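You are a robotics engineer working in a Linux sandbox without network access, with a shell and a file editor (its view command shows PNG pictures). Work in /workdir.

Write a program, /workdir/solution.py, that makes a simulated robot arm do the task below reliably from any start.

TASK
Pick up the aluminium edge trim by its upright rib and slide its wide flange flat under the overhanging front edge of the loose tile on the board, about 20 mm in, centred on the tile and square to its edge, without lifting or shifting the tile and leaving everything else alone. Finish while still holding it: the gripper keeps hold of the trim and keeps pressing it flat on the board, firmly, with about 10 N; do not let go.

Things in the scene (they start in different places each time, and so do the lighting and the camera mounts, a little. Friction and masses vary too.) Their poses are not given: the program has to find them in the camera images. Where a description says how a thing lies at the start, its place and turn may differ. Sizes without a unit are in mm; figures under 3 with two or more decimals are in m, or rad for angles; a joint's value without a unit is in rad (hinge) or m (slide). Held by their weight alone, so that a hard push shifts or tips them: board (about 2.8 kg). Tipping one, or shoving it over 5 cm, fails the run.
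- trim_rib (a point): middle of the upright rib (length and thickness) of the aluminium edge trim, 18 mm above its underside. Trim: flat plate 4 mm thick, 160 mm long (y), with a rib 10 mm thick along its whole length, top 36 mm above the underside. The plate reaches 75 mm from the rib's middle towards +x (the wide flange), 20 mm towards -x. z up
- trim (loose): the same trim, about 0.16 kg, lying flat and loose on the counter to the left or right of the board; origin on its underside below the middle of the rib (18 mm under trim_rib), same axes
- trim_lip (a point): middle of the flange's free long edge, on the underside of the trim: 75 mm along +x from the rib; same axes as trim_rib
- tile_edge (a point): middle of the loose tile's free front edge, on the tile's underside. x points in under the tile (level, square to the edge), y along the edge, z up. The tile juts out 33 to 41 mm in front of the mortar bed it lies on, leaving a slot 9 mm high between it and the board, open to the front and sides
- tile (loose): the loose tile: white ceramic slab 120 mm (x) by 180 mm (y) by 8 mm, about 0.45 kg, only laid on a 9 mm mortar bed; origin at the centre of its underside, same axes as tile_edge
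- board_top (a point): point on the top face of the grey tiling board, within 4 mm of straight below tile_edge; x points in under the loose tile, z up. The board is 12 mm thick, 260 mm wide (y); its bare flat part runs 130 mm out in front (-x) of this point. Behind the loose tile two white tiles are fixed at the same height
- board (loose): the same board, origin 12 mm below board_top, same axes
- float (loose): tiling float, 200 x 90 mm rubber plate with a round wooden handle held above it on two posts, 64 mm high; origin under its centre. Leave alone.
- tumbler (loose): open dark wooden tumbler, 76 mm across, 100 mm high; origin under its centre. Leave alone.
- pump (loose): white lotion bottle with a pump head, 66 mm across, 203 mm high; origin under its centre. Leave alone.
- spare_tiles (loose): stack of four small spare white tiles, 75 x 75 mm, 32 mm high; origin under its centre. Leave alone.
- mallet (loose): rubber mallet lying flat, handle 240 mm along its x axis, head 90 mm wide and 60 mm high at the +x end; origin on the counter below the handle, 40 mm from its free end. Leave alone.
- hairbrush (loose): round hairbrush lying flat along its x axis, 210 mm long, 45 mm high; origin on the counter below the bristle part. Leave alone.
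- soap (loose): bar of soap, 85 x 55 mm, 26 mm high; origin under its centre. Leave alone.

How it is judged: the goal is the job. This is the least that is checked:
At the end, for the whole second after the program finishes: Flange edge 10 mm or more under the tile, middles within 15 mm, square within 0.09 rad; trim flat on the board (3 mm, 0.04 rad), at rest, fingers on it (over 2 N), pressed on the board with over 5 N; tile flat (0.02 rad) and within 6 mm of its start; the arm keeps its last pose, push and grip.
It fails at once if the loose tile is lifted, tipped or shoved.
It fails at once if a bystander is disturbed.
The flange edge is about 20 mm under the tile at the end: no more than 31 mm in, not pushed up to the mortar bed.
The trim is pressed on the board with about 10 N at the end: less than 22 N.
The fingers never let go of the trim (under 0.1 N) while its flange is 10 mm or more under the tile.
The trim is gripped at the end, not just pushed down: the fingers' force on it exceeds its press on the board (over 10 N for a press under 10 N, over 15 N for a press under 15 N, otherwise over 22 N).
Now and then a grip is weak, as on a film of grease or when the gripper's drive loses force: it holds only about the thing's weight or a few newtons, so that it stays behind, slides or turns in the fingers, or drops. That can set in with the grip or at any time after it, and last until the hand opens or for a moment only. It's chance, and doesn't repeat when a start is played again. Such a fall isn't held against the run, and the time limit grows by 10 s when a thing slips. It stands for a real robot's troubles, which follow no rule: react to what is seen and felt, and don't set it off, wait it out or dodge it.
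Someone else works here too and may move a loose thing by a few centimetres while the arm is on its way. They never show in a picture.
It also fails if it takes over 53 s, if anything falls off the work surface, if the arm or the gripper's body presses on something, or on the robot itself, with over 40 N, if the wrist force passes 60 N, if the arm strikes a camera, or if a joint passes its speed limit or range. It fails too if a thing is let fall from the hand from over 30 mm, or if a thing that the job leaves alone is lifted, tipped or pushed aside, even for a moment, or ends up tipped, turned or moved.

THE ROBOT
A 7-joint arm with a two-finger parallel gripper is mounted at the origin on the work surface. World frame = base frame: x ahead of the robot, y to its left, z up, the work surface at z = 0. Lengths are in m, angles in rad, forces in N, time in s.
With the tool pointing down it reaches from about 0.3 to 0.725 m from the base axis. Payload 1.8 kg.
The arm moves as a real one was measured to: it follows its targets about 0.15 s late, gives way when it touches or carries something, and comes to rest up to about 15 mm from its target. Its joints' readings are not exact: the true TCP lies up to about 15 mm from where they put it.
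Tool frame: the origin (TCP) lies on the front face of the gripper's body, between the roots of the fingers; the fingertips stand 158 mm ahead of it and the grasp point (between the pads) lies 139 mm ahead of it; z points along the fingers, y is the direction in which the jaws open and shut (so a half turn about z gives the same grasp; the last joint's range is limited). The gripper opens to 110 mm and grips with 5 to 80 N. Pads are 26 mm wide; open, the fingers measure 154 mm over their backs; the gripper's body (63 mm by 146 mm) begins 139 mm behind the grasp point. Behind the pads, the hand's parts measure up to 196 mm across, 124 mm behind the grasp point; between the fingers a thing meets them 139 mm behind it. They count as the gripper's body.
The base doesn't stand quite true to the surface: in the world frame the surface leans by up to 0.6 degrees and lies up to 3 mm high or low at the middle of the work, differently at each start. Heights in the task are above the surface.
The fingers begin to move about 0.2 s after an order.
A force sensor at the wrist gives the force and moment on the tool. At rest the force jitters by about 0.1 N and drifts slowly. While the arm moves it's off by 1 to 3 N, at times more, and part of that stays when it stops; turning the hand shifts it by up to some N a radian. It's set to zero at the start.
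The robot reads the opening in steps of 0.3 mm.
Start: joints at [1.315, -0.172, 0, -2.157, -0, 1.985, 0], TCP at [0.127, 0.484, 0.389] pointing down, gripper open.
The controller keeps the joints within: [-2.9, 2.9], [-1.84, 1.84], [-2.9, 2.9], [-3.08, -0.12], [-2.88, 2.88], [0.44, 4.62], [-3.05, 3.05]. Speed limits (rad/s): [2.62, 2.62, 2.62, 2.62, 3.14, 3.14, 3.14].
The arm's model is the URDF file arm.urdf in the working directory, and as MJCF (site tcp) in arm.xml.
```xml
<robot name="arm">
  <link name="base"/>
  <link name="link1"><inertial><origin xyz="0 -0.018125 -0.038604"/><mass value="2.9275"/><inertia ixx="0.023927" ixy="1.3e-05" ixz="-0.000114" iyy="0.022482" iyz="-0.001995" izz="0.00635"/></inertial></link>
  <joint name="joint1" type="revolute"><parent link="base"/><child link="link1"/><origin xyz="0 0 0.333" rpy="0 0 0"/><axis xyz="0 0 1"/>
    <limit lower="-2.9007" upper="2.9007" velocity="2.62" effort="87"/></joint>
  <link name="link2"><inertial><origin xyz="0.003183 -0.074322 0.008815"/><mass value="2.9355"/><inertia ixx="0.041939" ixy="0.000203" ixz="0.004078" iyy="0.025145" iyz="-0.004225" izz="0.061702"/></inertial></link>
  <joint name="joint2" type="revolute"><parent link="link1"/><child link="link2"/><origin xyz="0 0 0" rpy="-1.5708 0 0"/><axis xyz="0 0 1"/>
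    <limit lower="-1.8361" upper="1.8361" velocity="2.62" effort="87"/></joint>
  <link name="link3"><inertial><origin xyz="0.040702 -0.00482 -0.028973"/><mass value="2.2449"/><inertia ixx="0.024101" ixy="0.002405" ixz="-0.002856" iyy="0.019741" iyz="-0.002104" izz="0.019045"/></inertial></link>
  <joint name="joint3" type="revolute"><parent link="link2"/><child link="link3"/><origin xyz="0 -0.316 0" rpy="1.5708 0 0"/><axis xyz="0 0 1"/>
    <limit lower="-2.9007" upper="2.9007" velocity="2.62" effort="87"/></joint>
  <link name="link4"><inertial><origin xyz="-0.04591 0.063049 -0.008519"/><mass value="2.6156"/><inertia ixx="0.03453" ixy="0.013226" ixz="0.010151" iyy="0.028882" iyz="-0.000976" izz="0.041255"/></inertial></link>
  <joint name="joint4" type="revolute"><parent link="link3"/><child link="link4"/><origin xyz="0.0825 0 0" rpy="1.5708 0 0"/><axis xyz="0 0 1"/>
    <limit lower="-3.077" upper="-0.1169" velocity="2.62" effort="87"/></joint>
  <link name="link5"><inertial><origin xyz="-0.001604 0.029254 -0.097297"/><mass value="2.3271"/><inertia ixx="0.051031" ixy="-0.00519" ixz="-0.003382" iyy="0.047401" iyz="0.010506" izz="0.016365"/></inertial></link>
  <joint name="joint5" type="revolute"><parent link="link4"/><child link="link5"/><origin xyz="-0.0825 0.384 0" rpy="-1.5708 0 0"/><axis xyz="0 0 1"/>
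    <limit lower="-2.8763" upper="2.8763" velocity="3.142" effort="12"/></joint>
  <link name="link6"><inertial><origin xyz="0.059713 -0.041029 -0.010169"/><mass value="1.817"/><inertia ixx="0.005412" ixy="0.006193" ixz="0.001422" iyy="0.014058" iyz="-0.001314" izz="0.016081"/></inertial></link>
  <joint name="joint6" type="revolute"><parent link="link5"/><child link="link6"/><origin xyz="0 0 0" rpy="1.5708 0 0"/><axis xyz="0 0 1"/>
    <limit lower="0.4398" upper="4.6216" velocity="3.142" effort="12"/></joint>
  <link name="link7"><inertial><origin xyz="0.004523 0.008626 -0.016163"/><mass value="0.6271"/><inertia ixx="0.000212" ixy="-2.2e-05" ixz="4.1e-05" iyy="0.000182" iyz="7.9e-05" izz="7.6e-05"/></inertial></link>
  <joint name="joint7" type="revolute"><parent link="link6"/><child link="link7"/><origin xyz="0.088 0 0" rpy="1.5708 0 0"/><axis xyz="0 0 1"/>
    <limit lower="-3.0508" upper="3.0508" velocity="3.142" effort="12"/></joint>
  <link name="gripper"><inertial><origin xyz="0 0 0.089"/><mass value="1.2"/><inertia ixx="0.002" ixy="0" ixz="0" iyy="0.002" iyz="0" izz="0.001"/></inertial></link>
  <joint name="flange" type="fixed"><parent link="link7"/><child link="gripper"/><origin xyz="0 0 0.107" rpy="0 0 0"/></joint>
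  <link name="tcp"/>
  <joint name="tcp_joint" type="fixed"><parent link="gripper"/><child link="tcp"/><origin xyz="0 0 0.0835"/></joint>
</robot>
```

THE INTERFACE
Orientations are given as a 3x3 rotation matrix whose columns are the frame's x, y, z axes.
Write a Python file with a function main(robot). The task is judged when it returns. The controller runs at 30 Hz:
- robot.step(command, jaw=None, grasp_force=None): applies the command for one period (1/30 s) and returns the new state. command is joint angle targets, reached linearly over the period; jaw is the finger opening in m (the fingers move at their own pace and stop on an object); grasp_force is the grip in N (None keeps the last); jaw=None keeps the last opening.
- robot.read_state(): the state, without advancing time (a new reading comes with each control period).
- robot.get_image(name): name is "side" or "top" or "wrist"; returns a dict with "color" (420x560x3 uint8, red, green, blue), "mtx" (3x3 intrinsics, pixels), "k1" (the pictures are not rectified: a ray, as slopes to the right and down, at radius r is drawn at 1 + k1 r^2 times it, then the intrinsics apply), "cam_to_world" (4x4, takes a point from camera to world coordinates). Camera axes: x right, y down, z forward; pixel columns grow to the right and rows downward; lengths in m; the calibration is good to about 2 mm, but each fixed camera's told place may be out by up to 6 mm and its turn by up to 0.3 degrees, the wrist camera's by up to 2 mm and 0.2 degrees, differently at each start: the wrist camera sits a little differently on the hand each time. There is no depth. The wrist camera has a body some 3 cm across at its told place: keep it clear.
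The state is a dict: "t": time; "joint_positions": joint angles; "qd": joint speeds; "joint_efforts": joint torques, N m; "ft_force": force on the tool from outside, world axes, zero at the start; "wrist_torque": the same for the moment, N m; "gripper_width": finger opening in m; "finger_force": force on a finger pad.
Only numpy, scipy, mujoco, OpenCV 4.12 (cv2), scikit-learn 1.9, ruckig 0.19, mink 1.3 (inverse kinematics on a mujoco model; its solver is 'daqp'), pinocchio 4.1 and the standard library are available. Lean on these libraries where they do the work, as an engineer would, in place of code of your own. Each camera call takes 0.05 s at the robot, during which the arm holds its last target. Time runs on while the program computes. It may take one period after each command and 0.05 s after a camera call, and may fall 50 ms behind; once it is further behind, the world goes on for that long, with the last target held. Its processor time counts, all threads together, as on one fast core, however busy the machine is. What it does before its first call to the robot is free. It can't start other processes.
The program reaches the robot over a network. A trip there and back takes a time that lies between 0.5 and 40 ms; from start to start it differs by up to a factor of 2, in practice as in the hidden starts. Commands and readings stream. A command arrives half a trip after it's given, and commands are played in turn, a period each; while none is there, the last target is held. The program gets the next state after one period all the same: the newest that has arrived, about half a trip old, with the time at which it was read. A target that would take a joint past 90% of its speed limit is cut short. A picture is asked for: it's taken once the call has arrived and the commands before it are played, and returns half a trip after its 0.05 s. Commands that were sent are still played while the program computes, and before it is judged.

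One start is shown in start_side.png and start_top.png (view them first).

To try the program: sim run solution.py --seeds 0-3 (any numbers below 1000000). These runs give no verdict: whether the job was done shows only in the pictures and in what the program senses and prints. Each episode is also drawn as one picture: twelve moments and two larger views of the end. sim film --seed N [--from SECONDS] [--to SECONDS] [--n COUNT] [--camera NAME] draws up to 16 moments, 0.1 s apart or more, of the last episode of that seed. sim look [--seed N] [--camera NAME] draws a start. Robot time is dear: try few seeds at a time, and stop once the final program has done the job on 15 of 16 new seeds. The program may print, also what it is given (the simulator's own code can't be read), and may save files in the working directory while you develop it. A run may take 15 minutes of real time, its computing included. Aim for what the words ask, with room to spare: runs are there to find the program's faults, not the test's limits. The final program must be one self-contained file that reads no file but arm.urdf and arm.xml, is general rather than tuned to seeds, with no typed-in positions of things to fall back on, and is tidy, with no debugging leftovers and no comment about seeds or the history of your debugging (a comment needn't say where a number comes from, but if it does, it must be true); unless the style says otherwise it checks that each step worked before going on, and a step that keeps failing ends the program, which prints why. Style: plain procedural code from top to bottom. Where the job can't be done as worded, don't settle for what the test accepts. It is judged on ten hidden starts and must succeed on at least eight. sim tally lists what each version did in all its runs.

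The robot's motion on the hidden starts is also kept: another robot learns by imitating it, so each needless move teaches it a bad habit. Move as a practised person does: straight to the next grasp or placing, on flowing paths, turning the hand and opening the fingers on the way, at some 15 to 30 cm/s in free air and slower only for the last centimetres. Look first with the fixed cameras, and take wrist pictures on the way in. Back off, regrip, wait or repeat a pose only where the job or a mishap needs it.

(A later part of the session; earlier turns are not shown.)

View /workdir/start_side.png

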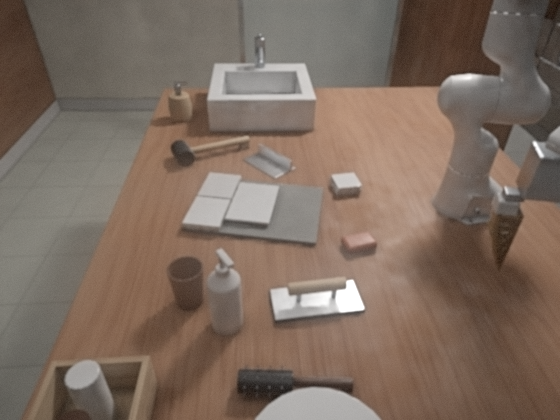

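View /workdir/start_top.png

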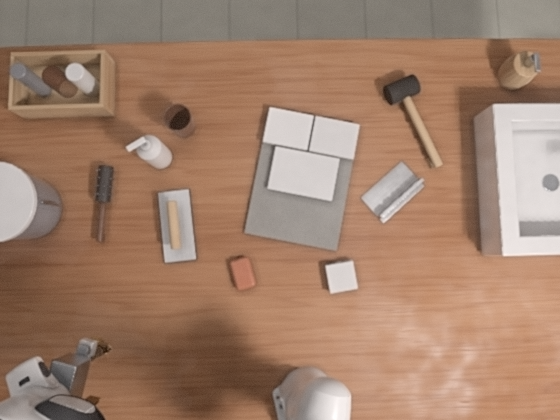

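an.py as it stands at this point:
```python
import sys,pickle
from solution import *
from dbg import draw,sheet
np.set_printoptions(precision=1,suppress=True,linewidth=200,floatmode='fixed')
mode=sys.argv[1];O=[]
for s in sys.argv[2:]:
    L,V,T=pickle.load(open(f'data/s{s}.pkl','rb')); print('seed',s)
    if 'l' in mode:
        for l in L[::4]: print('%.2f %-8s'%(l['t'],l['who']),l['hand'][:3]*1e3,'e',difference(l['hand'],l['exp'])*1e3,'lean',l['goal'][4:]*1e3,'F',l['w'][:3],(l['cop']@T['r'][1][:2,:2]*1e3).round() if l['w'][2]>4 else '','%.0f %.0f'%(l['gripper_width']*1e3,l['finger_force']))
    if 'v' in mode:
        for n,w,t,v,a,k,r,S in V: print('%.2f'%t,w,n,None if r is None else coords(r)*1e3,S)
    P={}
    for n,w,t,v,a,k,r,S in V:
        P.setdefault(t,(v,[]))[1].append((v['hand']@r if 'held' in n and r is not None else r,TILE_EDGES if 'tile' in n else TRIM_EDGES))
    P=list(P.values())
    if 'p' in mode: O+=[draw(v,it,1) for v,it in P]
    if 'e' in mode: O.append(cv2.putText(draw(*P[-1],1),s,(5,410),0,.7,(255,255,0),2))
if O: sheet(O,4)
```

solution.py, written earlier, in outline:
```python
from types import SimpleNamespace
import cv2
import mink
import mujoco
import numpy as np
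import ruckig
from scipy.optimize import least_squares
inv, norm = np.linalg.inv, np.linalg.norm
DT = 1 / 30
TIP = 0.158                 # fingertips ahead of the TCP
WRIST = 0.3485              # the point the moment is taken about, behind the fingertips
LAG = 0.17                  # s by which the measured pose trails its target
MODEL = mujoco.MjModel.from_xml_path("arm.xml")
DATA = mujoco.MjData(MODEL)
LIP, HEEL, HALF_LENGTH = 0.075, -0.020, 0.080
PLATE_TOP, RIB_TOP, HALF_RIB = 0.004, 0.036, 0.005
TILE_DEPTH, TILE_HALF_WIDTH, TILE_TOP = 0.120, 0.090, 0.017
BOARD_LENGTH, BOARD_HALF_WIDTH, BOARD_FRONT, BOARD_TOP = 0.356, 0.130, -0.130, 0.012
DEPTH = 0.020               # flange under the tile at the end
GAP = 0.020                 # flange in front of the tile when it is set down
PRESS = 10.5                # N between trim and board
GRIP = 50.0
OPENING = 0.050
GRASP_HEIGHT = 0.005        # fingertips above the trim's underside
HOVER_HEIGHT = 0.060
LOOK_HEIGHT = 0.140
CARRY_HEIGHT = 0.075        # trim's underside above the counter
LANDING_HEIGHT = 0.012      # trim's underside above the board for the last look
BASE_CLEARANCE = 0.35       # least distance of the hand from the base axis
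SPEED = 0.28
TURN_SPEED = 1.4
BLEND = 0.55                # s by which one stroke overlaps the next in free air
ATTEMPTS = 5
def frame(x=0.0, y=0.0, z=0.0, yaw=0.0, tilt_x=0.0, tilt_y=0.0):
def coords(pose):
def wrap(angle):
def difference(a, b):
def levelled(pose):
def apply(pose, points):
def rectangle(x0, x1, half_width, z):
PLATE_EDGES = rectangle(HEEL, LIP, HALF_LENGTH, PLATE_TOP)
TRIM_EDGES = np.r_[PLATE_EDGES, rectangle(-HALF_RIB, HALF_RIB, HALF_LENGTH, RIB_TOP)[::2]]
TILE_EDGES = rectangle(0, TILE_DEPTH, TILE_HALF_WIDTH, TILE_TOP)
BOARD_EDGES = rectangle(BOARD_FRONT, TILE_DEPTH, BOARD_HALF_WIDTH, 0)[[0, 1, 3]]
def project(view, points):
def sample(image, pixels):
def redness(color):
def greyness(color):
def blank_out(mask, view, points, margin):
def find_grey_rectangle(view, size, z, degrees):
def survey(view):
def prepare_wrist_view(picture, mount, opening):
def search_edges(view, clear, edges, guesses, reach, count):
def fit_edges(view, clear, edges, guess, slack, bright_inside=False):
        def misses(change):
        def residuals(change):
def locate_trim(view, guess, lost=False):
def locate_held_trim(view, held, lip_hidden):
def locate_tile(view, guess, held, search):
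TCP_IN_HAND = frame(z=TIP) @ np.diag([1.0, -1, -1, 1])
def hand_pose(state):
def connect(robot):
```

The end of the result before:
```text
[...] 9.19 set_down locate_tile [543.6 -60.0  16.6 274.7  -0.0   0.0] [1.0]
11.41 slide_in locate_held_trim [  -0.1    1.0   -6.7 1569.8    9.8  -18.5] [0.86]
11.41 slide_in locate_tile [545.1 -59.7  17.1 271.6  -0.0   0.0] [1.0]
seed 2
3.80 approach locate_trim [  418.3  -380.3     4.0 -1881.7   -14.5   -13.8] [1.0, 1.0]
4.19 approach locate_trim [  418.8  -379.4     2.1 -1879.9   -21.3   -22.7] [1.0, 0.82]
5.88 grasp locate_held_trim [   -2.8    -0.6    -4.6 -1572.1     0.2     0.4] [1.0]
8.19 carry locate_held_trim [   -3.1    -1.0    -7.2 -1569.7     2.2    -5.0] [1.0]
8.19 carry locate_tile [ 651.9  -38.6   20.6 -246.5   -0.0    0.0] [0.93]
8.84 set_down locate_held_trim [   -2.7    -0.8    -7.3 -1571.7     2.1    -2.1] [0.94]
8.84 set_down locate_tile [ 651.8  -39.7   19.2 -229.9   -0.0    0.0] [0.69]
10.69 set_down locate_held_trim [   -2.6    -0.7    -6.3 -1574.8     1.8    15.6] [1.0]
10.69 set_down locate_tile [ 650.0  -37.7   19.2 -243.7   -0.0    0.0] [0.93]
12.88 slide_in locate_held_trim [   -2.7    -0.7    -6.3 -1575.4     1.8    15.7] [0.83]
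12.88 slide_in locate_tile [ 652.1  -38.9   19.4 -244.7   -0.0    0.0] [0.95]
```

```bash
cd /workdir; python an.py p 1 2
```

View /workdir/m.png

```text
seed 1
seed 2
```

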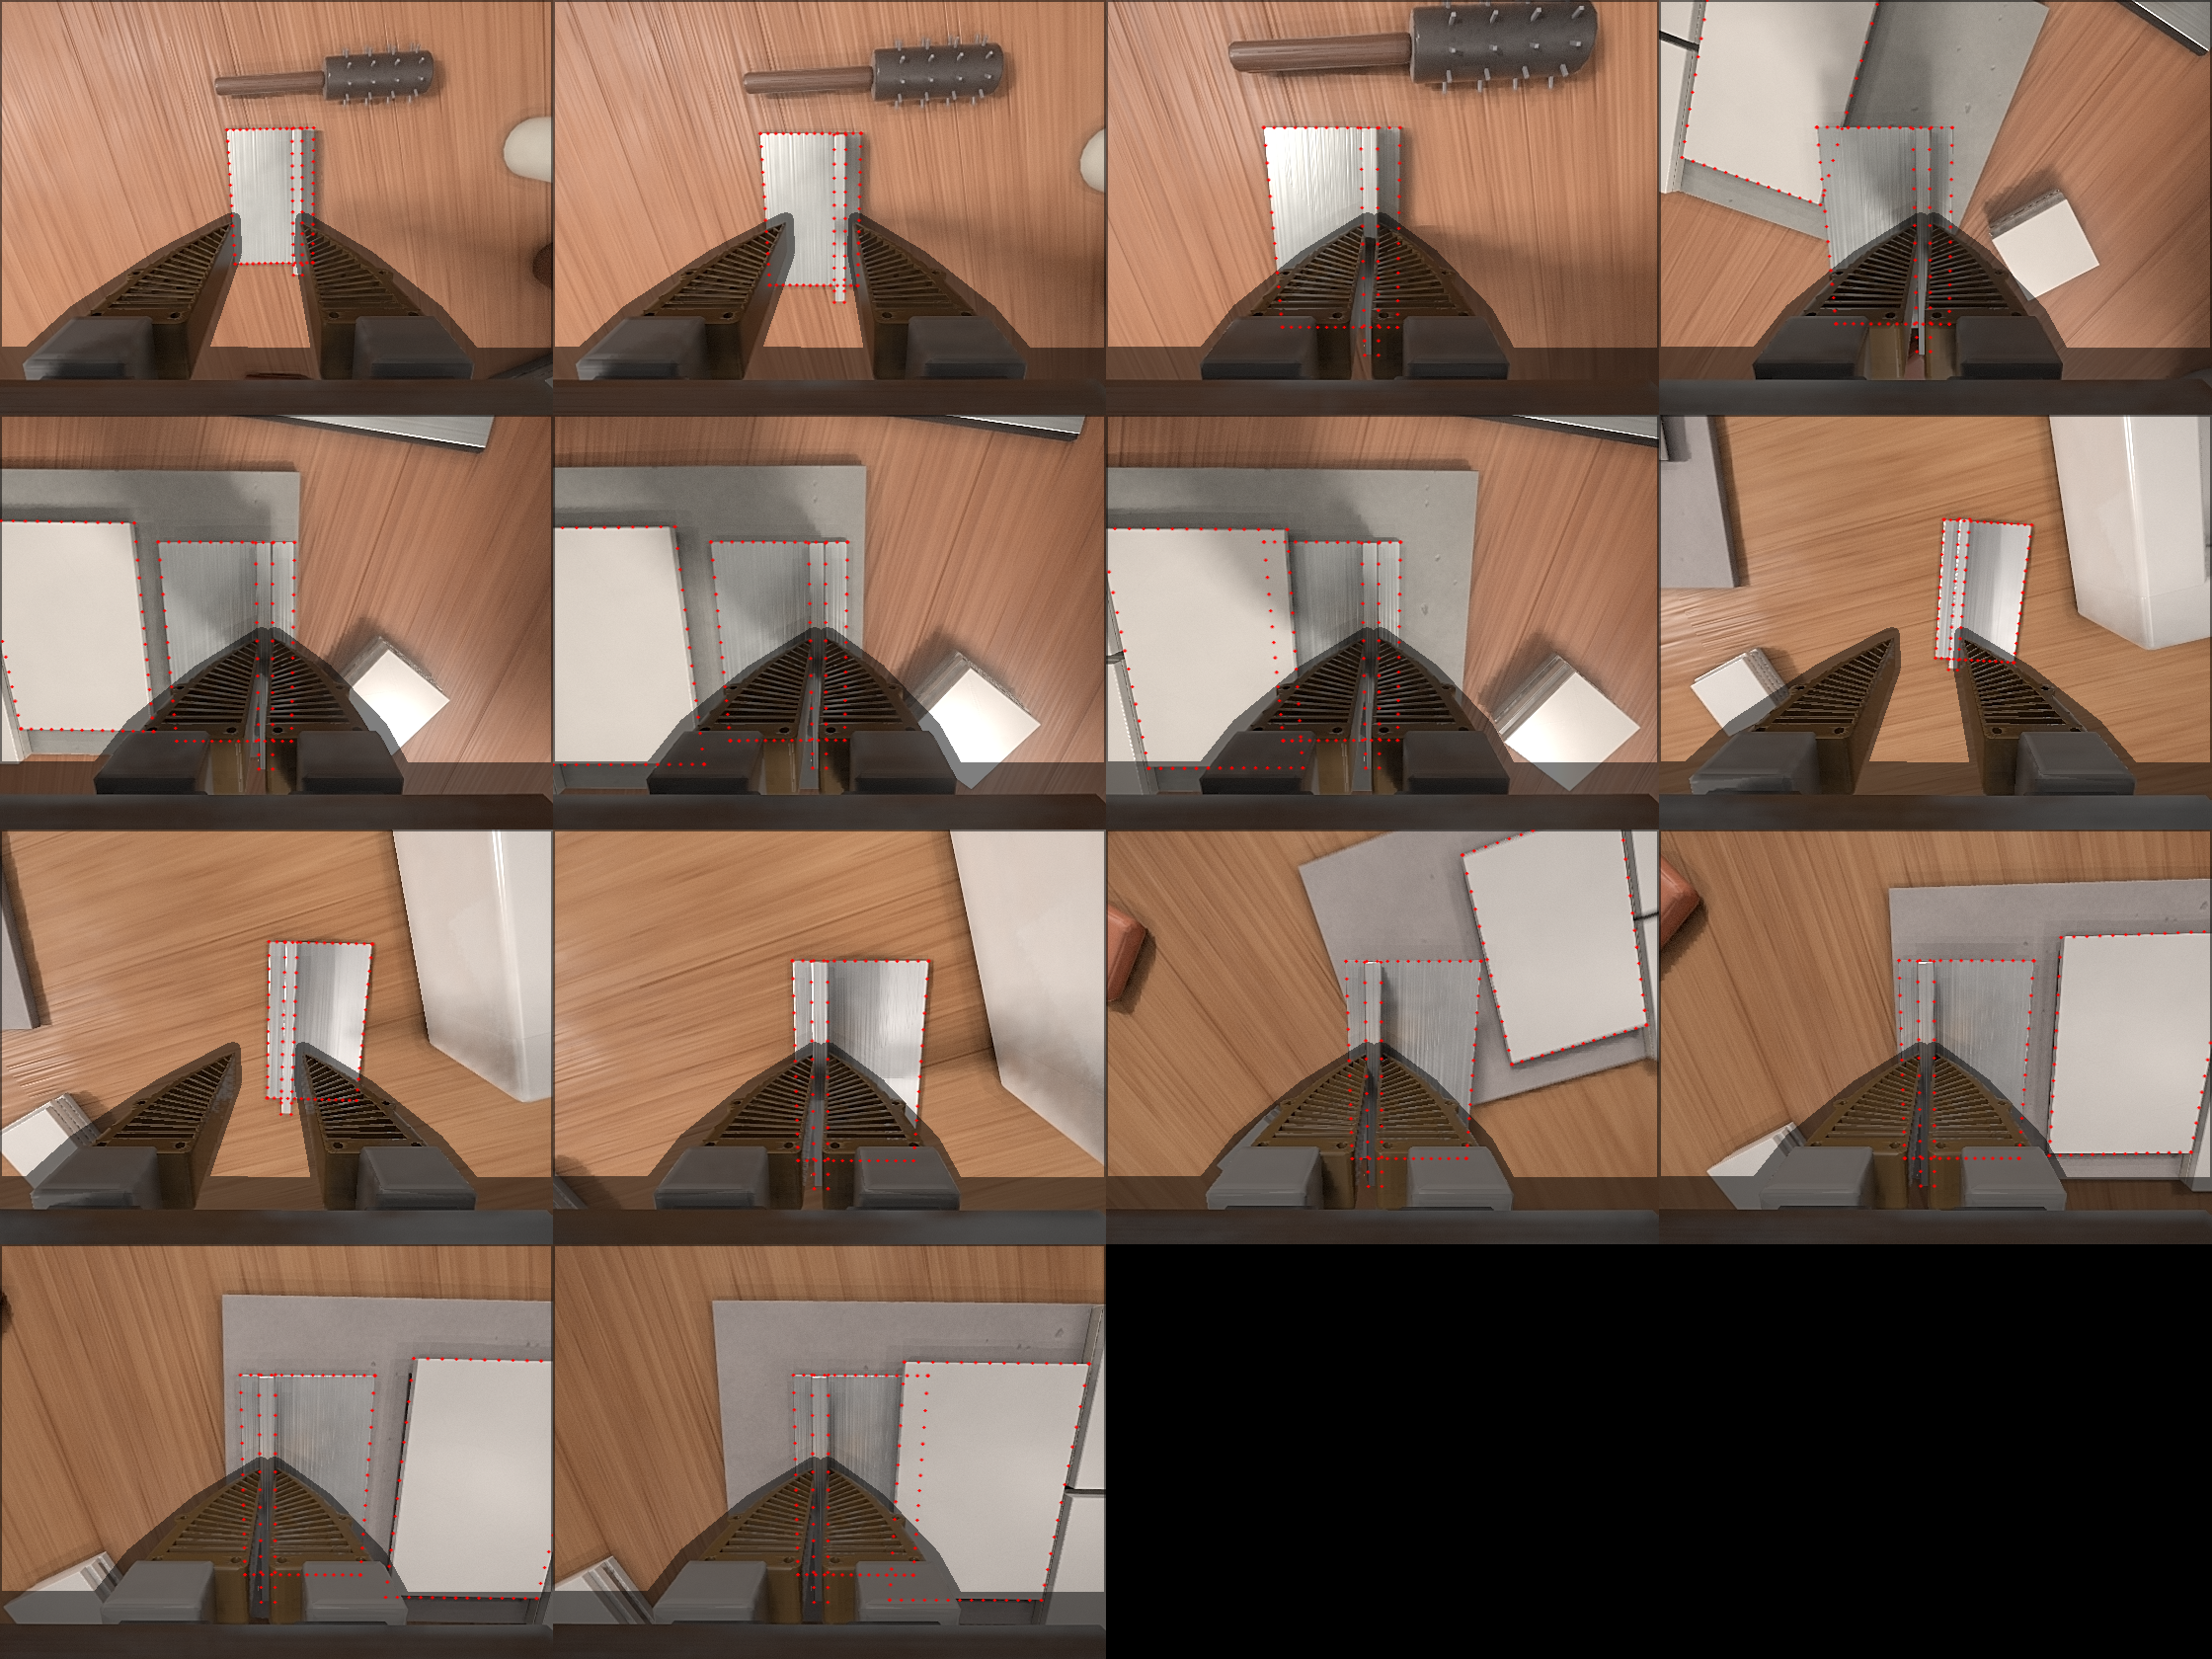

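```bash
cd /workdir; cat > t6.py <<'E'
from solution import *
import pickle
D=[]
for s in range(3):
    L=[l for l in pickle.load(open(f'data/s{s}.pkl','rb'))[0] if l['who'] in('approach','grasp','carry')]
    c=np.array([coords(hand_pose({'joint_positions':l['q']})) for l in L]);h=np.array([l['hand'] for l in L])
    D.append((np.array([l['t'] for l in L]),np.unwrap(c,axis=0),np.unwrap(h,axis=0)))
for k in range(4):
    def res(p):
        R=[]
        for t,c,h in D:
            x=h[0,k];v=0
            for i in range(1,len(t)):
                n=max(1,round((t[i]-t[i-1])/DT*4))
                for j in range(n):
                    u=c[i,k] if j>=n-4 else c[i-1,k]
                    v+=p[1]**2*(u-x-p[0]*v)*DT/4;x+=v*DT/4
                R.append(x-h[i,k])
        return np.diff(R)
    r=least_squares(res,[.17,8],loss='soft_l1',f_scale=1e-3);print(k,r.x,np.std(r.fun))
E
python t6.py
```

```text
0 [0.13827037 8.50213124] 0.0007104373635035519
1 [0.14163725 7.67037385] 0.00036765188923676396
2 [0.12679532 7.21782079] 0.0004652684608867114
3 [0.1999441  7.84108743] 0.0016494359345714834
```

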